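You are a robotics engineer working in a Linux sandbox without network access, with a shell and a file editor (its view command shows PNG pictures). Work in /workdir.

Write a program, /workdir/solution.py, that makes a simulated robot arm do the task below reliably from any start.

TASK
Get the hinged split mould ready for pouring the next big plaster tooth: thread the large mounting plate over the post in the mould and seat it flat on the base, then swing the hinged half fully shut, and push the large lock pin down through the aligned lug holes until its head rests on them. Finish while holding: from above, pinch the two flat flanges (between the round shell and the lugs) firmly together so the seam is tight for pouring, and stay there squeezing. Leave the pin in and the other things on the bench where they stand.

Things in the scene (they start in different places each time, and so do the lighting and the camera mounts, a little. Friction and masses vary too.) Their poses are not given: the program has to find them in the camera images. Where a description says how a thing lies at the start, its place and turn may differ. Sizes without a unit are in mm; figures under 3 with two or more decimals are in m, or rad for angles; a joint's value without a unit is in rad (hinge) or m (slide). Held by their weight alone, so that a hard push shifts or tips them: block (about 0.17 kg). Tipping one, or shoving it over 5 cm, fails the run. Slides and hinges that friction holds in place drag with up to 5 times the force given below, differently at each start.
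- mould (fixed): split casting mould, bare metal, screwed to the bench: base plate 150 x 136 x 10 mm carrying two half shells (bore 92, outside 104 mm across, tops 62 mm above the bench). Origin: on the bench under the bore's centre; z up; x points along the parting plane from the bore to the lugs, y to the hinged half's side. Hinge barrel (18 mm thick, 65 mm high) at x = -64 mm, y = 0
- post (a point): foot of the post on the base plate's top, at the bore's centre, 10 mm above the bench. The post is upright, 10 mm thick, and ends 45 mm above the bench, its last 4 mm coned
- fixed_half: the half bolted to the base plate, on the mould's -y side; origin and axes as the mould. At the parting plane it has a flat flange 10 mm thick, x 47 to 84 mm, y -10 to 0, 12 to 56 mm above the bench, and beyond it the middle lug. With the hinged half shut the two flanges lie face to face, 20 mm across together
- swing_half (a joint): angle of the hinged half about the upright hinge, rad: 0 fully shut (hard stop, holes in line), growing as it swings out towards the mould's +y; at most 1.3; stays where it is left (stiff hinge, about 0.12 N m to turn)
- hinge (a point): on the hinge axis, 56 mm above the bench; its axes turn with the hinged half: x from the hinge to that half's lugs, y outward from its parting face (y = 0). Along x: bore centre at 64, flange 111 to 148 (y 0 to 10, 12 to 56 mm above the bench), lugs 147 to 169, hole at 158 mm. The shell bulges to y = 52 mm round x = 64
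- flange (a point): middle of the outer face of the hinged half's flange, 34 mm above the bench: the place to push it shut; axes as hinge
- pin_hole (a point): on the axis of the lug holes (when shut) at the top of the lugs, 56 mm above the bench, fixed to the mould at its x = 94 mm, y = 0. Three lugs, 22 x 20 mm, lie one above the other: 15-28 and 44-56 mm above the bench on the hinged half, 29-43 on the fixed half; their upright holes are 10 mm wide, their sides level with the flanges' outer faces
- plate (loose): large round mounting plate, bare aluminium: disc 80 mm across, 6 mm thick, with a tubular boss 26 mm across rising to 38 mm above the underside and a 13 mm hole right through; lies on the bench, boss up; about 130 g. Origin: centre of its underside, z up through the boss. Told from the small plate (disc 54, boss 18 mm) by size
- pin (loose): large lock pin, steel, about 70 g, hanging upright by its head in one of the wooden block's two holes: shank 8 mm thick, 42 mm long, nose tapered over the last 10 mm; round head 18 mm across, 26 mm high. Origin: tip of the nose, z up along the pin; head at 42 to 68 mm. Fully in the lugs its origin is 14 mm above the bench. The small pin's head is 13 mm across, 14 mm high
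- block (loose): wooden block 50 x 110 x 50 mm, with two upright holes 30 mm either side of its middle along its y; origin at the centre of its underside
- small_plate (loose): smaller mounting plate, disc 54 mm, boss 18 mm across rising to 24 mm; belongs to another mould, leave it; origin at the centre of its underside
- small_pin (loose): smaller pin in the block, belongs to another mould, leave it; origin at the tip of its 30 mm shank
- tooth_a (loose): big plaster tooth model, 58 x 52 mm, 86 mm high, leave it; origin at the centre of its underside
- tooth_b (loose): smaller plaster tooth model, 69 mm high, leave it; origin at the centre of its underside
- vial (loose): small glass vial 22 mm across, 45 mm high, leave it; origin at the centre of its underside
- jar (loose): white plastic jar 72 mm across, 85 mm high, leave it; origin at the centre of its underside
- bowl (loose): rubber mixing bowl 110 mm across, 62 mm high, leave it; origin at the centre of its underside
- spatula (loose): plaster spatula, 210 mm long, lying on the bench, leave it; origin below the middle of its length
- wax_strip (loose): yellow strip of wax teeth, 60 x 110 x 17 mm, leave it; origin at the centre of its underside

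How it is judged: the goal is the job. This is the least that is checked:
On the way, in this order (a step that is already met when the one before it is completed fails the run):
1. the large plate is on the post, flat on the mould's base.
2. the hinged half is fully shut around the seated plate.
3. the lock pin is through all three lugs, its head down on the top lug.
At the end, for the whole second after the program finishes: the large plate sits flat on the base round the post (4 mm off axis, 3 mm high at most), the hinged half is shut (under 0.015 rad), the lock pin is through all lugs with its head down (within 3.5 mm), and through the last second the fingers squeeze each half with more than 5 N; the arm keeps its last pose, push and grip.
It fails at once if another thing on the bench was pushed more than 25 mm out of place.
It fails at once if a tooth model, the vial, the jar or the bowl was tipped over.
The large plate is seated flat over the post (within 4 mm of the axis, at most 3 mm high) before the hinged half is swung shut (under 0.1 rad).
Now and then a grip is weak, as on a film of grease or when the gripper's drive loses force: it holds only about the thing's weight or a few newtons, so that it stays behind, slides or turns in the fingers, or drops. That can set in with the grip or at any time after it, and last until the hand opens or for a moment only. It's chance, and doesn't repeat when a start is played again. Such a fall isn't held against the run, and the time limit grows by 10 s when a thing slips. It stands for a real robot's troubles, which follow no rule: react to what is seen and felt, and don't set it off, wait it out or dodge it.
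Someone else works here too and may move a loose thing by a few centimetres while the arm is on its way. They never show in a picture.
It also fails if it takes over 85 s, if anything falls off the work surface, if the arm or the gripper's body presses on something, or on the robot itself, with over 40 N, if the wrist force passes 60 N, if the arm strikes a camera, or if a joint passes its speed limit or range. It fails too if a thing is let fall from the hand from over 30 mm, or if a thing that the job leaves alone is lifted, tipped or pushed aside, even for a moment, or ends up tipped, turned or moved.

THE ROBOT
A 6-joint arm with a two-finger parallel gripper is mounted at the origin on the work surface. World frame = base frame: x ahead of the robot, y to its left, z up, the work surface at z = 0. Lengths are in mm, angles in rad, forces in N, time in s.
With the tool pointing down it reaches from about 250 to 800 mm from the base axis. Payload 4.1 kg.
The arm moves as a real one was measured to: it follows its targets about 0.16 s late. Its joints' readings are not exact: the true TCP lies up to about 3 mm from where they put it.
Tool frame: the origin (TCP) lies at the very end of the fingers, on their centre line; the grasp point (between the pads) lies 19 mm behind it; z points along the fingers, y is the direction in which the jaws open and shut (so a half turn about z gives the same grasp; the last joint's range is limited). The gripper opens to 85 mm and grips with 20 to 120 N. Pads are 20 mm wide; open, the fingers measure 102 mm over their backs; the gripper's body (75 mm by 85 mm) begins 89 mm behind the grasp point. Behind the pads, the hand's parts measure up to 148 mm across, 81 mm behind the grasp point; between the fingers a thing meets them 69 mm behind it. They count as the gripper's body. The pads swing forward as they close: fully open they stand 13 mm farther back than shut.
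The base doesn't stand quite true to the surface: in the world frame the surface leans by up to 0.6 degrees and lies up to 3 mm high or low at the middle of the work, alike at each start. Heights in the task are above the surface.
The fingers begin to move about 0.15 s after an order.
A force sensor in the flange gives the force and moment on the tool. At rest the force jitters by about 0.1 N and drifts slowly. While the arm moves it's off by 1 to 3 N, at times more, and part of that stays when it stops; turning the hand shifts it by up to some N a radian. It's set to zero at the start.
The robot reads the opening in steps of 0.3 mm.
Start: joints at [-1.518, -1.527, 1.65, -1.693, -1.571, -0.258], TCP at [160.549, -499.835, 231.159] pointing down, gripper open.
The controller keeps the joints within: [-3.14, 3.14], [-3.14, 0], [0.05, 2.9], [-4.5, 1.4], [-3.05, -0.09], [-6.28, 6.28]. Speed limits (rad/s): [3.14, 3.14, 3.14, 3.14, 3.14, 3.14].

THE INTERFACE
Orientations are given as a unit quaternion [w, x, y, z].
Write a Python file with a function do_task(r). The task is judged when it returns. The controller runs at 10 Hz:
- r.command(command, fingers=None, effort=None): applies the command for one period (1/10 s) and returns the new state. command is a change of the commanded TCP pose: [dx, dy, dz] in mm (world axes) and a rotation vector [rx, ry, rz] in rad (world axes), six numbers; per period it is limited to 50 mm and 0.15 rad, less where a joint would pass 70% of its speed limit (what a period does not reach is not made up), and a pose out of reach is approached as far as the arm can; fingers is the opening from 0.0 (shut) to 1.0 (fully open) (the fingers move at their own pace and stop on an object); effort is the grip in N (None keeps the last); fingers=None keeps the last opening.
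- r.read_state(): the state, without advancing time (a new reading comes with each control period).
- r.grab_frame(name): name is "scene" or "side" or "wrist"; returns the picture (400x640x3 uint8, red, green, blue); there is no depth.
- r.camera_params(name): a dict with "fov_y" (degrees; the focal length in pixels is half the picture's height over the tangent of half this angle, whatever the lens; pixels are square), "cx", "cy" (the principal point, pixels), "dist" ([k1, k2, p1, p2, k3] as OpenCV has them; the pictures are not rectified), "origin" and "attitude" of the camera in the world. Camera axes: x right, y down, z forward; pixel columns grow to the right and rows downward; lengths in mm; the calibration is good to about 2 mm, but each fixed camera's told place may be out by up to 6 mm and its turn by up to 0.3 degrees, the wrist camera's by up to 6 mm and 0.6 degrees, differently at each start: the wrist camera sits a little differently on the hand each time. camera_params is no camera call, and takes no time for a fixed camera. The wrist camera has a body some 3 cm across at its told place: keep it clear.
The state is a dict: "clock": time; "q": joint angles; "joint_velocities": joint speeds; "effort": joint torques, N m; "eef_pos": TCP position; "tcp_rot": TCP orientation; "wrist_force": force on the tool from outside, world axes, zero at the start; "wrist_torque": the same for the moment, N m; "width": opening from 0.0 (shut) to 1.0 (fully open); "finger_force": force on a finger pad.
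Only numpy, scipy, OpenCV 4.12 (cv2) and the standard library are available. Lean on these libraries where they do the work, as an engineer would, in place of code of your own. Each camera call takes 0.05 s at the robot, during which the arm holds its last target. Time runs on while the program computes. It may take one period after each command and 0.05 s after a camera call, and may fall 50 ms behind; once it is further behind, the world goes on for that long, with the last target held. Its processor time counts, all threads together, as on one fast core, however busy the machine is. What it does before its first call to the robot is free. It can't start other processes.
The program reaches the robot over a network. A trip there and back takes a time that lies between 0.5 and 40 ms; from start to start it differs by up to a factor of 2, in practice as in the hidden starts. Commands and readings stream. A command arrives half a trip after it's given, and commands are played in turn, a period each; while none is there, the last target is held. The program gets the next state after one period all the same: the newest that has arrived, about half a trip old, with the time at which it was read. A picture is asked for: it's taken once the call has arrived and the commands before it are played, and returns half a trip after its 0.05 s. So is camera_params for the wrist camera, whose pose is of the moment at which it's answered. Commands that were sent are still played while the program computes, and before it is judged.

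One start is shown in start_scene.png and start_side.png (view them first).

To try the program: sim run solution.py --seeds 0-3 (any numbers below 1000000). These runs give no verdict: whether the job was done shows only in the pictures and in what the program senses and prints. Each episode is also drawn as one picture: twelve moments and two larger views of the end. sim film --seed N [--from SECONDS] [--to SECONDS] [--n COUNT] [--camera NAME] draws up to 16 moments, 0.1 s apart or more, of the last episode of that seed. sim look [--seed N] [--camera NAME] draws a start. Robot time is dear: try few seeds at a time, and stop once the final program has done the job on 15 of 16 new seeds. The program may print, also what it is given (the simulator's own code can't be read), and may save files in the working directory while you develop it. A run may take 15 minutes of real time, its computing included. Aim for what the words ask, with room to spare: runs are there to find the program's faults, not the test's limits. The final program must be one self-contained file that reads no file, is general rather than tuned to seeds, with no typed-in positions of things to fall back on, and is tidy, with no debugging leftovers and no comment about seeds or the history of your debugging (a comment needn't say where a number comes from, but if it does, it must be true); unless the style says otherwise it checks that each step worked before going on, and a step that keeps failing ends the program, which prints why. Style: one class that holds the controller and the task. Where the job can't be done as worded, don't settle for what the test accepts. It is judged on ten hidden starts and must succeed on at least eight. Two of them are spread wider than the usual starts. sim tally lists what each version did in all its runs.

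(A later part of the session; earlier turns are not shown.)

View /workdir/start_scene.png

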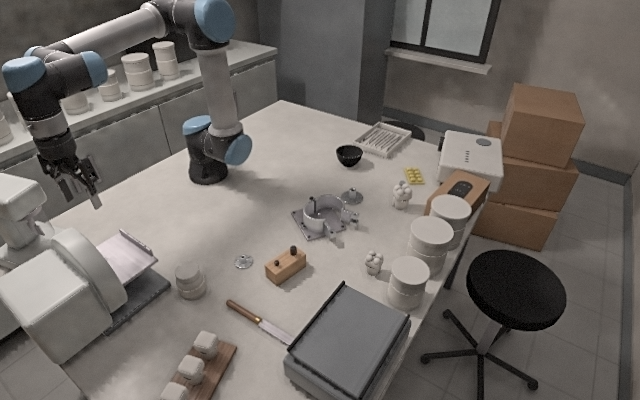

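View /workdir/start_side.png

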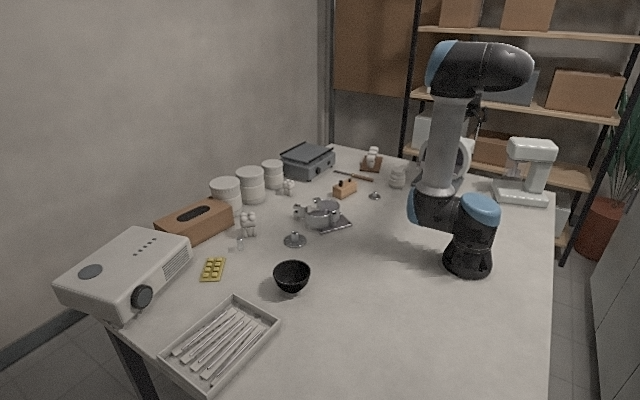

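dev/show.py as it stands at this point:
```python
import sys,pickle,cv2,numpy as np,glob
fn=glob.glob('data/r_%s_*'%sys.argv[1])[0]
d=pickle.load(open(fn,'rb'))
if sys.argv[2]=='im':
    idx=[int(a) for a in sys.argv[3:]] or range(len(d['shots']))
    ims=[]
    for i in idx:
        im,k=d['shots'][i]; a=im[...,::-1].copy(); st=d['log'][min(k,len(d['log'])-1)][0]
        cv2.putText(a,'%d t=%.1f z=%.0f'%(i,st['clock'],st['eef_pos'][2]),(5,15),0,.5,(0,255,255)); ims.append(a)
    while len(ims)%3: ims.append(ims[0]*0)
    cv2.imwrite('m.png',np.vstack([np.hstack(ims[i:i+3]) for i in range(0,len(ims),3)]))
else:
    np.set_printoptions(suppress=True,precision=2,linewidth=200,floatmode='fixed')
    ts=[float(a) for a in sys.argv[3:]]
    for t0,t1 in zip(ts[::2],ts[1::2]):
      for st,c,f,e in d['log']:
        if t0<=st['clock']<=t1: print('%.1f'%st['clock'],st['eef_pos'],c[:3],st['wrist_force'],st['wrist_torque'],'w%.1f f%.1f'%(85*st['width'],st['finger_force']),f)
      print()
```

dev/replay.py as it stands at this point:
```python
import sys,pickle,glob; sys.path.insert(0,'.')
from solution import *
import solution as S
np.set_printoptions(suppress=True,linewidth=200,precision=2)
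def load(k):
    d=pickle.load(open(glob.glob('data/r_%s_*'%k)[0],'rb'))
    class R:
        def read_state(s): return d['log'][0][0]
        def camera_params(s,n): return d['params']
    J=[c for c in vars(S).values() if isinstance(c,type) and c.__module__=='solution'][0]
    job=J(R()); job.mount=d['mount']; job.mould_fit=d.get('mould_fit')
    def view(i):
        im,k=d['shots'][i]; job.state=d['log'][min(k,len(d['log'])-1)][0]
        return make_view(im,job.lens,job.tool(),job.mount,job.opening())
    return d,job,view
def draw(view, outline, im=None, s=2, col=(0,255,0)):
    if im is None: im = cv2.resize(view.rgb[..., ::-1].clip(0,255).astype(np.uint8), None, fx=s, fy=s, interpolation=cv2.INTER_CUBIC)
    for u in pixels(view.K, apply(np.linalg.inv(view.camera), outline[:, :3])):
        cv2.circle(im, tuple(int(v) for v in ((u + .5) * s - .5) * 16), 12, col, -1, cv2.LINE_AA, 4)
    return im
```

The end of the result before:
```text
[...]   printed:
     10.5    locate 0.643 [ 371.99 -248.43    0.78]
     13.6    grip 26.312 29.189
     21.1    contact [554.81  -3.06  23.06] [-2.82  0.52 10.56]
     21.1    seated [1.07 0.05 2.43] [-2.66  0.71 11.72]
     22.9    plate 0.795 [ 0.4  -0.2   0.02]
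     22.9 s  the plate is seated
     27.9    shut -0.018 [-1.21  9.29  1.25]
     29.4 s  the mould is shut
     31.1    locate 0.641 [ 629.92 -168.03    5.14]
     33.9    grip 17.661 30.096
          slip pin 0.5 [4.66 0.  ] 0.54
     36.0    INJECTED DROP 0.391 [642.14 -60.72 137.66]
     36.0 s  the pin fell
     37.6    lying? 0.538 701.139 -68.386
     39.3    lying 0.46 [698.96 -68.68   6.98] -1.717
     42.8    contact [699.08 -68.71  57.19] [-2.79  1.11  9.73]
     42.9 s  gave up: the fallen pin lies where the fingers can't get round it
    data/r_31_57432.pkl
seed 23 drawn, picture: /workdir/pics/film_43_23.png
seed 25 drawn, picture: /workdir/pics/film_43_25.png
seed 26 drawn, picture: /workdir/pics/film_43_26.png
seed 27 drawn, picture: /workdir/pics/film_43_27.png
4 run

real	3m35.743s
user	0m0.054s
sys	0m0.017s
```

```bash
cd /workdir; python3 - <<'E'
import pickle,glob,cv2,numpy as np
d=pickle.load(open(glob.glob('data/r_31_*')[0],'rb')); n=len(d['shots'])
a=cv2.resize(d['shots'][n-1][0][:300,100:540,::-1],None,fx=2,fy=2,interpolation=cv2.INTER_CUBIC)
b=[cv2.resize(d['shots'][i][0][170:320,230:350,::-1],None,fx=4,fy=4,interpolation=cv2.INTER_CUBIC) for i in (n-4,n-3)]
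b=[(255*(x/255)**.7).astype(np.uint8) for x in b]
cv2.imwrite('m.png',np.hstack([a]+b))
E
python3 dev/show.py 31 log 33.5 34.8 | cut -c1-140; sim tally | tail -8
```

View /workdir/m.png

```text
33.5 [ 630.57 -167.89   51.14] [0.00 0.00 0.00] [-1.86  4.21  0.11] [0.15 0.03 0.03] w42.1 f0.0 0.0
33.6 [ 630.57 -167.89   51.14] [0.00 0.00 0.00] [-1.67  4.38  0.16] [0.15 0.04 0.03] w37.2 f0.0 None
33.7 [ 630.57 -167.89   51.14] [0.00 0.00 0.00] [-1.96  4.43  0.04] [0.16 0.02 0.02] w22.4 f0.0 None
33.8 [ 630.68 -167.95   51.33] [0.00 0.00 0.00] [-1.93  4.43  2.11] [0.15 0.04 0.02] w15.4 f30.1 None
33.9 [ 630.68 -167.95   51.34] [0.00 0.00 0.00] [-1.82  4.21  2.26] [0.16 0.05 0.02] w15.4 f30.1 None
34.0 [ 630.61 -167.92   51.42] [0.00 0.00 2.34] [-1.69  4.16 -0.48] [0.15 0.04 0.03] w15.4 f29.9 None
34.1 [ 630.45 -167.84   52.64] [0.00 0.00 5.16] [-1.89  4.40 -0.91] [0.15 0.03 0.03] w15.4 f29.9 None
34.2 [ 630.48 -167.86   56.22] [0.00 0.00 5.16] [-1.90  4.11 -0.18] [0.18 0.03 0.03] w17.4 f3.7 None
34.3 [ 630.55 -167.88   60.76] [0.00 0.00 2.34] [-2.30  4.68 -0.38] [0.17 0.05 0.03] w14.8 f33.6 None
34.4 [ 630.60 -167.90   64.15] [0.00 0.00 0.00] [-1.80  4.28 -1.68] [0.17 0.03 0.04] w14.8 f33.6 None
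34.6 [ 630.56 -167.88   65.85] [0.00 0.00 0.00] [-1.38  4.60 -1.06] [0.15 0.03 0.02] w14.8 f33.6 None
34.7 [ 630.47 -167.84   66.30] [0.00 0.00 5.30] [-1.82  3.85 -1.70] [0.16 0.04 0.02] w14.8 f33.6 None
34.8 [ 630.36 -167.79   69.66] [ 0.00  0.00 13.24] [-0.47  3.81 -1.61] [0.13 0.00 0.03] w14.8 f33.6 None

version 6, dev/rec.py: 7 runs, on seeds 1-7; peak wrist force 19 N, highest fall 0 mm, largest shift of a thing to be left alone 0 mm
version 7, dev/rec.py: 2 runs, on seeds 11-12; peak wrist force 12 N, highest fall 78 mm, largest shift of a thing to be left alone 2 mm
version 8, dev/rec.py: 3 runs, on seeds 12-14; peak wrist force 60 N, highest fall 72 mm, largest shift of a thing to be left alone 0 mm
version 9, dev/rec.py: 6 runs, on seeds 15-20; peak wrist force 6 N, highest fall 31 mm, largest shift of a thing to be left alone 9 mm
version 10, dev/rec.py: 4 runs, on seeds 14,21-23; peak wrist force 61 N, highest fall 73 mm, largest shift of a thing to be left alone 5 mm
version 11, dev/rec.py: 4 runs, on seeds 21,23-25; peak wrist force 31 N, highest fall 73 mm, largest shift of a thing to be left alone 2 mm
version 12, dev/rec.py: 4 runs, on seeds 23,25-27; peak wrist force 35 N, highest fall 74 mm, largest shift of a thing to be left alone 0 mm
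The program as it stands hasn't run.
```

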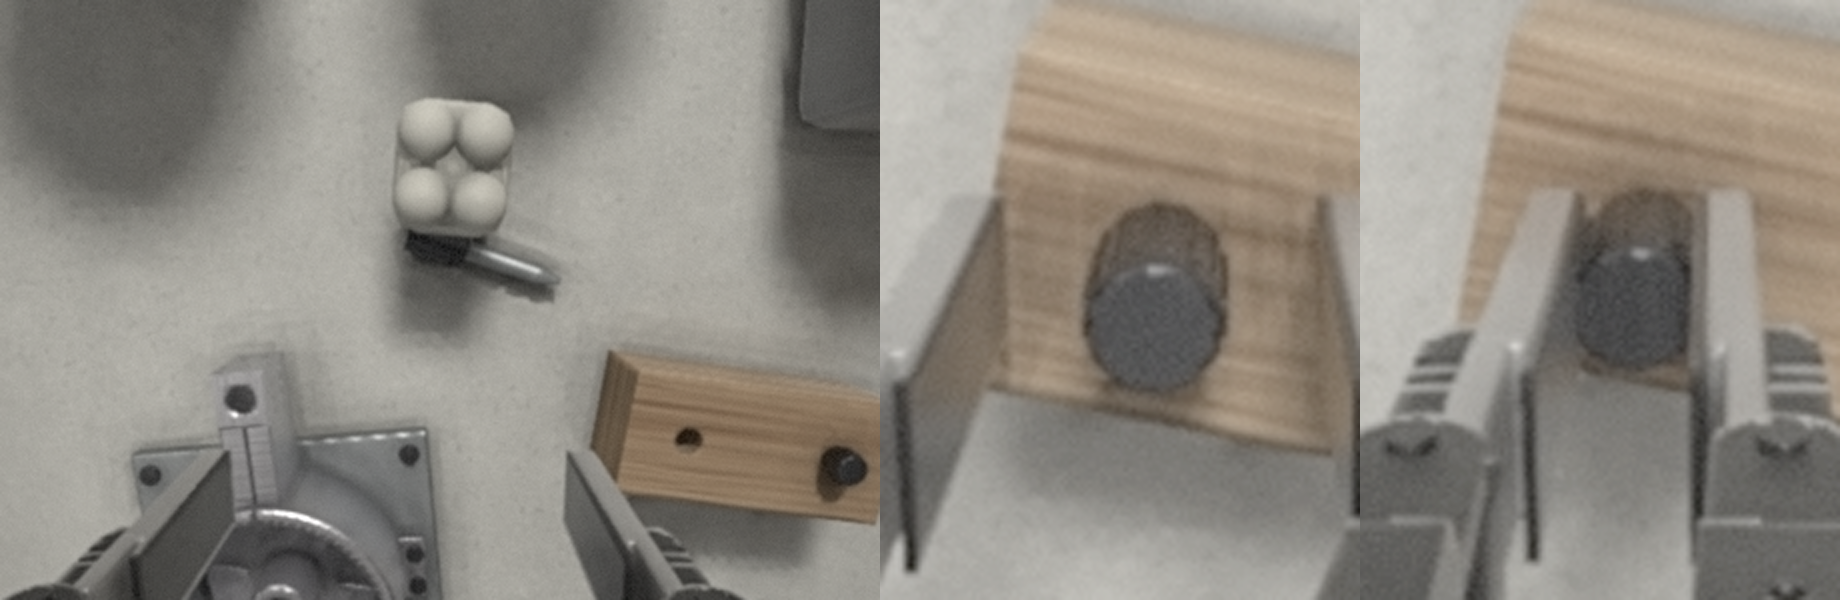

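```bash
cd /workdir; python3 - <<'E'
import sys; sys.path.insert(0,'dev')
from replay import *
out=[]
for k in range(5,35):
    d,job,view=load(k); L=[l[0] for l in d['log']]
    p=[s for s in L if 21<85*s['width']<26 and s['finger_force']>20][0]['eef_pos']
    a=best_turn(view(3),SWING_TURNS,HINGE_ANGLES,job.mould)[1]
    o=moved(job.mould,mould_outline(a))[:,:2]
    out.append((round(norm(o-p[:2],axis=1).min()-40),k,round(a,2)))
print(sorted(out))
E
cat solution.py | sed -n '/^# ---------------------------------------------------------------- the robot/,$p'
```

```text
[(26, 27, np.float64(0.5)), (26, 32, np.float64(0.5)), (62, 14, np.float64(0.88)), (62, 24, np.float64(0.88)), (76, 17, np.float64(0.62)), (78, 21, np.float64(0.74)), (89, 25, np.float64(0.78)), (107, 6, np.float64(0.56)), (125, 18, np.float64(1.08)), (126, 23, np.float64(0.88)), (126, 28, np.float64(0.88)), (126, 33, np.float64(0.88)), (144, 34, np.float64(0.98)), (148, 26, np.float64(0.88)), (148, 30, np.float64(0.88)), (152, 19, np.float64(0.84)), (159, 31, np.float64(1.06)), (163, 11, np.float64(1.08)), (182, 12, np.float64(0.58)), (213, 20, np.float64(0.86)), (233, 15, np.float64(0.54)), (237, 5, np.float64(0.68)), (245, 29, np.float64(0.84)), (247, 9, np.float64(0.52)), (253, 7, np.float64(0.86)), (253, 22, np.float64(0.68)), (282, 8, np.float64(0.86)), (306, 10, np.float64(0.68)), (347, 13, np.float64(0.7)), (347, 16, np.float64(0.7))]
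# ---------------------------------------------------------------- the robot and its job

# The two things to be put in. Heights above a thing's origin: its top, and the fingertips when they grip it.
# In the mould's frame: the site it goes to, and its origin's height on first meeting it and when seated.
# In the hand: the edges that show, the axis about which it can be seen to turn, and the least turn that tells.
PLATE = SimpleNamespace(name="plate", search=search_plate, measure=measure_plate, across=26.0, opening=48.0,
                        top=38.0, grip=13.0, site=(0.0, 0.0), entry=45.0, seat=10.0,
                        in_hand=PLATE_EDGES, pivot=(0, 1, 0), least_turn=0.05)
PIN = SimpleNamespace(name="pin", search=search_pin, measure=measure_pin, across=18.0, opening=42.0,
                      top=68.0, grip=46.0, site=(94.0, 0.0), entry=56.0, seat=14.0,
                      in_hand=PIN_HEAD_BACK, pivot=(0, 0, 0), least_turn=0.02)
PIN_ASLANT = SimpleNamespace(**{**vars(PIN), "in_hand": PIN_SHANK, "pivot": (1, 0, 0)})  # regripped after a fall

WORK_AREA = area_about((540, 0), 270, 500, 1.5)
SURVEY_POSES = [hand_down(520, y, 430) for y in (-200, 200)]
SPARE_SURVEY_POSES = [hand_down(x, y, 400) for x, y in ((400, 200), (400, -200), (600, 0))]
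FULL_OPENING = 85.0
CLEAR_HEIGHT = 95.0     # above the tallest loose thing
CARRY_EFFORT = 28.0
PINCH_EFFORT = 80.0
TRIES = 5


class MouldJob:
    """Drives the arm through the job. A step that keeps failing raises RuntimeError."""

    def __init__(self, robot):
        self.robot = robot
        self.state = robot.read_state()
        self.goal = self.tool()                 # the commanded tool pose
        self.force_zero = np.zeros(3)
        params = robot.camera_params("wrist")
        self.lens = make_lens(params)
        self.mount = inv(self.goal) @ pose_from_quat(params["origin"], params["attitude"])
        self.mould_fit = None                   # as for mould_pose
        self.overviews = []

    def run(self):
        try:
            self.survey()
            self.seat_plate()
            self.shut_mould()
            self.pin_mould()
            self.pinch_flanges()
        except RuntimeError as reason:
            self.say(f"gave up: {reason}")

    def say(self, text):
        print(f"{self.state['clock']:5.1f} s  {text}")

    def dev(self, *a):  # DEV
        print(f"{self.state['clock']:5.1f}   ", *[np.round(x, 3) if not isinstance(x, str) else x for x in a])  # DEV

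    # ---- sensing

    @property
    def mould(self):
        return mould_pose(self.mould_fit)

    @property
    def bench_z(self):
        return self.mould_fit[2]

    def floor_under(self, place):
        """Height of the bench, from the mould's height and lean; inside the bore, that of the base plate."""
        x, y, _ = apply(inv(self.mould), (place[0], place[1], 0))
        return apply(self.mould, (x, y, PLATE.seat if np.hypot(x, y) < 46 else 0))[2]

    def standing_at(self, place):
        """A pose at the place with the mould's axes, and so square to the bench."""
        return mould_pose(np.r_[place, self.mould_fit[3:]])

    def tool(self):
        return pose_from_quat(self.state["eef_pos"], self.state["tcp_rot"])

    def opening(self):
        """The gap between the pads; under load the fingers bend, and it is wider than it reads."""
        return FULL_OPENING * self.state["width"] + min(0.075 * self.state["finger_force"], 4.0)

    def force(self):
        return self.state["wrist_force"] - self.force_zero

    def tare(self):
        self.force_zero = np.array(self.state["wrist_force"])

    def holds(self, thing):
        return abs(self.opening() - thing.across) < 5

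    def snap(self):
        picture = self.robot.grab_frame("wrist")
        self.step()
        return make_view(picture, self.lens, self.tool(), self.mount, self.opening())

    def look(self):
        """A view from rest. Should the arm have fallen short of its goal, that is made up first."""
        self.settle()
        if norm(self.tool()[:3, 3] - self.goal[:3, 3]) > 1.5 or norm(turn_between(self.tool(), self.goal)) > 0.01:
            target, self.goal = self.goal, self.tool()
            self.dev("RESYNC", target[:3, 3] - self.goal[:3, 3])  # DEV
            self.move(target, 150)
            self.settle()
            self.goal = self.tool()
        return self.snap()

    def look_down_on(self, point, height, yaw):
        """A view with the point just ahead of the open fingers, nearly straight below the camera."""
        self.rise(min(height, CLEAR_HEIGHT + 10))
        hand = hand_down(point[0], point[1], height, yaw) @ pose((15 - self.mount[0, 3], -self.mount[1, 3], 0))
        self.move(hand, opening=FULL_OPENING)
        return self.look()

    # ---- moving

    def step(self, target=None, opening=None, effort=None):
        target = self.goal if target is None else target
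        change = np.r_[target[:3, 3] - self.goal[:3, 3], turn_between(self.goal, target)]
        self.state = self.robot.command(change, None if opening is None else opening / FULL_OPENING, effort)
        self.goal = target

    def move(self, target, speed=400.0, opening=None, going=lambda: True):
        """Go straight to the target, easing in and out. Stops, and returns False, once going() fails."""
        start = self.goal
        shift, turn = target[:3, 3] - start[:3, 3], turn_between(start, target)
        if norm(shift) < 0.01 and norm(turn) < 1e-4:
            return going()
        if abs(self.state["q"][5] - turn[2]) > 5.0:  # go the other way round, to keep the last joint in its range
            turn *= 1 - 2 * np.pi / norm(turn)
        count = int(15 * max(norm(shift) / speed, norm(turn) / 1.35)) + 2
        for i in range(1, count + 1):
            u = (i / count) ** 2 * (3 - 2 * i / count)
            waypoint = pose(rotvec=u * turn) @ start
            waypoint[:3, 3] = start[:3, 3] + u * shift
            self.step(waypoint, opening)
            if not going():
                return False
        return True

    def rise(self, z, speed=250.0, **options):
        return self.move(shifted(self.goal, (0, 0, max(0, z - self.goal[2, 3]))), speed, **options)

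    def settle(self):
        for _ in range(8):
            before = self.tool()
            self.step()
            if norm(self.tool()[:3, 3] - before[:3, 3]) < 0.6 and norm(turn_between(before, self.tool())) < 0.003:
                return

    def set_fingers(self, opening, effort=None):
        """Order an opening and wait until the fingers have reached it or stopped on something."""
        self.step(opening=opening, effort=effort)
        self.step()
        for _ in range(15):
            before = self.opening()
            self.step()
            if abs(self.opening() - before) < 0.5 or abs(self.opening() - opening) < 1:
                return

    def press_down(self, *legs, limit=3.0, going=lambda: True):
        """Lower the hand through legs (height, speed), giving way sideways, until it feels limit N from below.
        Then it backs off a little. Returns the height of that contact, or None if there was none."""
        self.settle()
        self.tare()
        for z, speed in legs:
            while self.goal[2, 3] > z + 0.01 and going():
                give = 0.04 * (self.force()[:2] - np.clip(self.force()[:2], -2.5, 2.5))
                self.step(shifted(self.goal, (*give, max(-speed / 10, z - self.goal[2, 3]))))
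                if self.force()[2] > limit + speed / 5:  # the sensor is the less exact, the faster the arm moves
                    contact = self.state["eef_pos"][2]
                    self.dev("contact", self.state["eef_pos"], self.force())  # DEV
                    self.step(shifted(self.goal, (0, 0, contact + speed / 7 - self.goal[2, 3])))
                    return contact
        return None

    def grip(self, thing):
        """Shut the fingers on a thing. True if it is between them and the grip has its force."""
        self.set_fingers(0, CARRY_EFFORT)
        self.dev("grip", self.opening(), self.state["finger_force"])  # DEV
        return self.holds(thing) and self.state["finger_force"] > CARRY_EFFORT / 2

    def over_mould(self, x, y, z):
        """Tool pose in the mould's frame with the jaws across the seam, whichever way round is nearer."""
        return min((self.mould @ hand_down(x, y, z, yaw) for yaw in (0, np.pi)),
                   key=lambda hand: norm(turn_between(self.goal, hand)))

    def is_over_site(self, thing):
        return norm(apply(inv(self.mould), self.state["eef_pos"])[:2] - thing.site) < 20

    # ---- finding things

    def survey(self):
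        """Look over the bench, find the mould, and calibrate the camera on it."""
        self.overviews = [self.overview(hand) for hand in SURVEY_POSES]
        candidates = sorted((c for view in self.overviews for c in search_mould(view, WORK_AREA)), reverse=True)
        for score, x, y, yaw, angle in candidates[:3]:
            guess = np.array([x, y, 0, yaw, 0, 0, angle])
            middle = apply(mould_pose(guess), (10, 30 * angle, 0))
            close = [self.look_down_on(middle, 160, yaw + turn) for turn in (0.7, -0.3)]
            found, quality = calibrate(self.overviews + close, close, guess, self.mount)
            self.dev("calibrated", score, found[:7], found[7:10], np.degrees(found[10:]), quality)  # DEV
            if quality > 0.45:
                self.mould_fit = found[:7]
                self.mount = self.mount @ pose(found[7:10], found[10:])
                for view in self.overviews:
                    view.camera = view.tool @ self.mount
                return
        raise RuntimeError("the mould was not found")

    def remeasure_mould(self, view):
        """Refresh the mould's pose and its hinge angle, which is returned."""
        guess = self.mould_fit.copy()
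        guess[6] = best_turn(view, SWING_TURNS, HINGE_ANGLES, self.mould)[1]
        found, quality = fit([mould_term(view, guess)], guess, (1, 1, 0.5, 0.005, 0.001, 0.001, 0.05))
        self.dev("mould", found[:3] - guess[:3], found[6], quality)  # DEV
        if quality < 0.3:
            raise RuntimeError("the mould doesn't show where it was")
        self.mould_fit = found
        return found[6]

    def sightings(self, thing, z, hints):
        """Places where a thing may be: the hints or else the best in the overviews, then those in new overviews."""
        def places_in(views):
            ranked = sorted((c for view in views for c in thing.search(view, WORK_AREA, z)), reverse=True)
            for score, x, y, *_ in ranked:
                if 260 < np.hypot(x, y) < 800 and all(np.hypot(x - u, y - v) > 50 for u, v in tried):
                    tried.append((x, y))
                    self.dev("sighting", score, x, y)  # DEV
                    yield x, y
        tried = []
        yield from hints or islice(places_in(self.overviews), 2)
        self.rise(200)
        yield from islice(places_in([self.overview(hand) for hand in SPARE_SURVEY_POSES]), 2)

    def overview(self, hand):
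        self.move(hand, 500, opening=0)
        return self.look()

    def locate(self, thing, height, hints):
        """Look down on each place where a thing may stand, its origin at this height, until it shows there."""
        for place in self.sightings(thing, self.bench_z + height, hints):
            for _ in range(2):
                view = self.look_down_on(place, 150, heading(self.mould))
                score, seen = thing.measure(view, np.r_[place[:2], self.floor_under(place) + height], 90)
                self.dev("locate", score, seen)  # DEV
                centred = norm(seen[:2] - place[:2]) < 40 and abs(self.floor_under(seen) - self.floor_under(place)) < 2
                if score > 0.5 and centred:
                    return seen
                if score < 0.3 or centred:
                    break
                place = seen
        raise RuntimeError(f"the large {thing.name} was not found standing anywhere")

    # ---- handling the plate and the pin

    def pick(self, thing, place):
        """Grip a standing thing from above and lift it a little. Returns its pose in the tool frame, or None."""
        standing = self.standing_at(place)
        self.move(standing @ hand_down(0, 0, max(thing.top + 10, CLEAR_HEIGHT - place[2])), opening=thing.opening)
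        for height, speed in ((thing.top + 10, 200), (thing.grip, 90)):
            self.move(standing @ hand_down(0, 0, height), speed)
            if not is_still_at(self.look(), thing, place):
                self.say(f"the {thing.name} has been moved")
                return None
        start, held = self.goal, inv(self.tool()) @ standing
        if self.grip(thing):
            self.rise(start[2, 3] + 15, 100)
            self.step()
            slid, _ = measure_slip(self.snap(), thing, held)
            if self.holds(thing) and slid < 5:
                return held
            if self.holds(thing):
                self.move(shifted(start, (0, 0, min(slid + 2, 15))), 60)
        self.say(f"the grip on the {thing.name} is poor")
        self.set_fingers(thing.opening)
        return None

    def deliver(self, thing, held):
        """Carry a gripped thing to its site, thread it down onto its seat and let go. False if it fell."""
        def hand_for(z, held, aside=(0, 0)):
            return self.mould @ upright(*np.add(thing.site, aside), z) @ inv(held)
        def holding():
            return self.holds(thing)
        if not (self.rise(hand_for(CLEAR_HEIGHT, held)[2, 3], 150, going=holding)
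                and self.move(hand_for(CLEAR_HEIGHT, held), 300, going=holding)
                and self.move(hand_for(thing.entry + 22, held), 120, going=holding)):
            return False
        for aside in ((0, 0), (3, 0), (-3, 0), (0, 3), (0, -3), (6, 0), (-6, 0)):
            _, now = measure_slip(self.snap(), thing, held)
            if not self.move(hand_for(thing.entry + 3, now, aside), 100, going=holding):
                return False
            entered, seated = (hand_for(z, now)[2, 3] for z in (thing.entry - 6, thing.seat))
            contact = self.press_down((entered, 11), (seated + 4.5, 18), (seated - 3.5, 7), limit=4, going=holding)
            if contact is not None and contact > seated + 12:
                self.say(f"the {thing.name} caught on its way in")
                self.dev("caught", self.state["eef_pos"] - hand_for(thing.entry, now)[:3, 3], self.force())  # DEV
                self.rise(hand_for(thing.entry + 4, now)[2, 3], 80)
                continue
            if not holding():
                return False
            self.dev("seated", self.state["eef_pos"] - hand_for(thing.seat, now)[:3, 3], self.force())  # DEV
            self.set_fingers(thing.opening - 4)
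            return True
        raise RuntimeError(f"the {thing.name} won't go in")

    def find_lying_pin(self, near):
        """The pose of the fallen pin's head, x towards its nose, or None."""
        z = self.bench_z + 9
        view = self.look_down_on(near + (30, 0, 0), 380, 0)
        for score, x, y, _ in sorted(search_lying_pin(view, area_about(near, 250, 300, 1.5), z), reverse=True)[:2]:
            self.dev("lying?", score, x, y)  # DEV
            if score > 0.25:
                score, head = measure_lying_pin(self.look_down_on((x, y), 130, 0), (x, y, z), 60)
                self.dev("lying", score, head[:3, 3], heading(head))  # DEV
                if score > 0.38:
                    return head
        return None

    def touch_bench(self, speed, approach=()):
        """Lower the hand until it meets something, and return the height at which it did."""
        contact = self.press_down(*approach, (self.floor_under(self.goal[:3, 3]) - 7, speed))
        if contact is None:
            raise RuntimeError("the bench is not where it should be")
        return contact

    def move_lying_pin(self, head):
        """Lay the fallen pin on a clear spot, nose towards the robot. Returns its head's pose there, or None."""
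        def holding():
            return self.holds(PIN)
        floor = self.floor_under(head[:3, 3])
        self.move(head @ hand_down(0, 0, CLEAR_HEIGHT), opening=32)
        self.move(head @ hand_down(0, 0, 58), 200)
        height = self.touch_bench(8, approach=[(floor + 15, 18)]) - floor
        if height > 16:
            raise RuntimeError("the fallen pin lies where the fingers can't get round it")
        self.rise(floor + height + 2)
        spot = clearest_spot(self.overviews, WORK_AREA, self.bench_z) @ upright(0, 0, 0, np.pi)
        spot[2, 3] = self.floor_under(spot[:3, 3])
        if not (self.grip(PIN) and self.rise(CLEAR_HEIGHT, 200, going=holding)
                and self.move(spot @ hand_down(0, 0, CLEAR_HEIGHT), going=holding)
                and self.move(spot @ hand_down(0, 0, height + 10), 170, going=holding)):
            return None
        self.touch_bench(7)
        if not holding():
            return None
        self.set_fingers(32)
        spot[2, 3] = self.touch_bench(5) + 0.5 + 9  # open this far, the fingertips stand 0.5 mm back
        return spot

    def pick_lying_pin(self, head):
        """Grip the fallen pin with the hand leaning 45 degrees over its head, so that a quarter turn of the
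        hand will point the nose down. Returns the pin's pose in the tool frame, or None."""
        head = self.move_lying_pin(head)
        if head is None:
            return None
        self.move(head @ pose((2, 0, 0), (0, -np.pi / 4, 0)) @ hand_down(0, 0, 0))
        self.settle()
        held = inv(self.tool()) @ head @ PIN_FROM_HEAD
        return held if self.grip(PIN) else None

    # ---- the steps of the job

    def seat_plate(self):
        hints = []
        for _ in range(TRIES):
            place = self.locate(PLATE, 0, hints)
            hints = [place]
            held = self.pick(PLATE, place)
            if held is None:
                continue
            if not self.deliver(PLATE, held):
                self.say("the plate fell")
            hints = [self.tool()[:3, 3]]
            if self.is_over_site(PLATE) and self.plate_is_seated():
                self.say("the plate is seated")
                return
        raise RuntimeError("the plate could not be seated")

    def plate_is_seated(self):
        self.rise(CLEAR_HEIGHT + 15)
        self.move(self.mould @ hand_down(-15, 0, CLEAR_HEIGHT + 15), opening=FULL_OPENING)
        view = self.look()
        self.remeasure_mould(view)
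        seat = apply(self.mould, (*PLATE.site, PLATE.seat))
        score, seen = measure_plate(view, seat, 10)
        self.dev("plate", score, seen - seat)  # DEV
        return score > 0.5 and norm(seen - seat) < 3.5

    def shut_mould(self):
        """Push the hinged half round by its flange, with the back of the shut fingers, up to its stop."""
        def pusher(angle, z=46.0):
            return self.mould @ hinge_pose(angle) @ hand_down(137, 17, z)
        for _ in range(TRIES):
            angle = self.mould_fit[6] + 0.045
            self.move(pusher(angle, CLEAR_HEIGHT), opening=0)
            self.move(pusher(angle), 130)
            self.step()
            self.tare()
            while angle > 0.012 and norm(self.force()) < 25:
                angle = max(angle - min(0.06, 0.4 * angle), 0.012)
                self.step(pusher(angle))
            self.step()
            self.tare()
            while -0.05 < angle <= 0.012 and self.force() @ self.mould[:3, 1] < 6:
                angle -= 0.005
                self.step(pusher(angle))
            self.dev("shut", angle, self.force())  # DEV
            self.move(pusher(angle + 0.045))
            self.rise(80)
            self.move(self.mould @ hand_down(35, 0, CLEAR_HEIGHT + 10), opening=FULL_OPENING)
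            if self.remeasure_mould(self.look()) < 0.008:
                self.say("the mould is shut")
                return
        raise RuntimeError("the hinged half won't shut")

    def pin_mould(self):
        hints, lost_at = [], None
        for _ in range(TRIES):
            head = None if lost_at is None else self.find_lying_pin(lost_at)
            if head is not None:
                thing, held = PIN_ASLANT, self.pick_lying_pin(head)
            else:
                place = self.locate(PIN, PIN_IN_BLOCK, hints)
                hints, lost_at = [place], None
                thing, held = PIN, self.pick(PIN, place)
                if held is None:
                    continue
            delivered = held is not None and self.deliver(thing, held)
            if not delivered:
                self.say("the pin fell")
            lost_at = self.tool()[:3, 3]
            if self.is_over_site(PIN) and self.press_pin_home(7 if delivered else 46):
                self.say("the pin is home")
                return
        raise RuntimeError("the pin could not be put in")

    def press_pin_home(self, headroom):
        """Press on the pin's head with the shut fingers, and check by its height that it rests on the lug."""
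        top = PIN.seat + PIN.top
        self.move(self.over_mould(*PIN.site, top + headroom), 150)
        self.set_fingers(0)
        z = apply(self.mould, (*PIN.site, top))[2]
        contact = self.press_down((z + 7, 14), (z - 4, 7), limit=5)
        if contact is not None and contact > z + 3.5:
            contact = self.press_down((z - 4, 6), limit=20)
        self.dev("head", (contact or 0) - z)  # DEV
        self.rise(self.goal[2, 3] + 6)
        return contact is not None and contact < z + 3.5

    def pinch_flanges(self):
        """Squeeze the flanges, centred by feel, and return once the grip has been steady for a second."""
        self.move(self.over_mould(66, 0, 88), 150, opening=38)
        self.move(self.over_mould(66, 0, 24), 130)
        for _ in range(TRIES):
            self.settle()
            self.tare()
            self.set_fingers(0, PINCH_EFFORT)
            for _ in range(10):
                if self.state["finger_force"] < 0.7 * PINCH_EFFORT or abs(self.opening() - 20) > 2.5:
                    break
                force = self.force()
                self.step(shifted(self.goal, 0.02 * (force - np.clip(force, -2, 2))))
            else:
                self.dev("pinch", self.opening(), self.force())  # DEV
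                self.say(f"pinching the flanges with {self.state['finger_force']:.0f} N")
                return
            self.say("the pinch is weak")
            self.set_fingers(38)
        raise RuntimeError("the flanges could not be pinched firmly")


def do_task(r):
    MouldJob(r).run()
```

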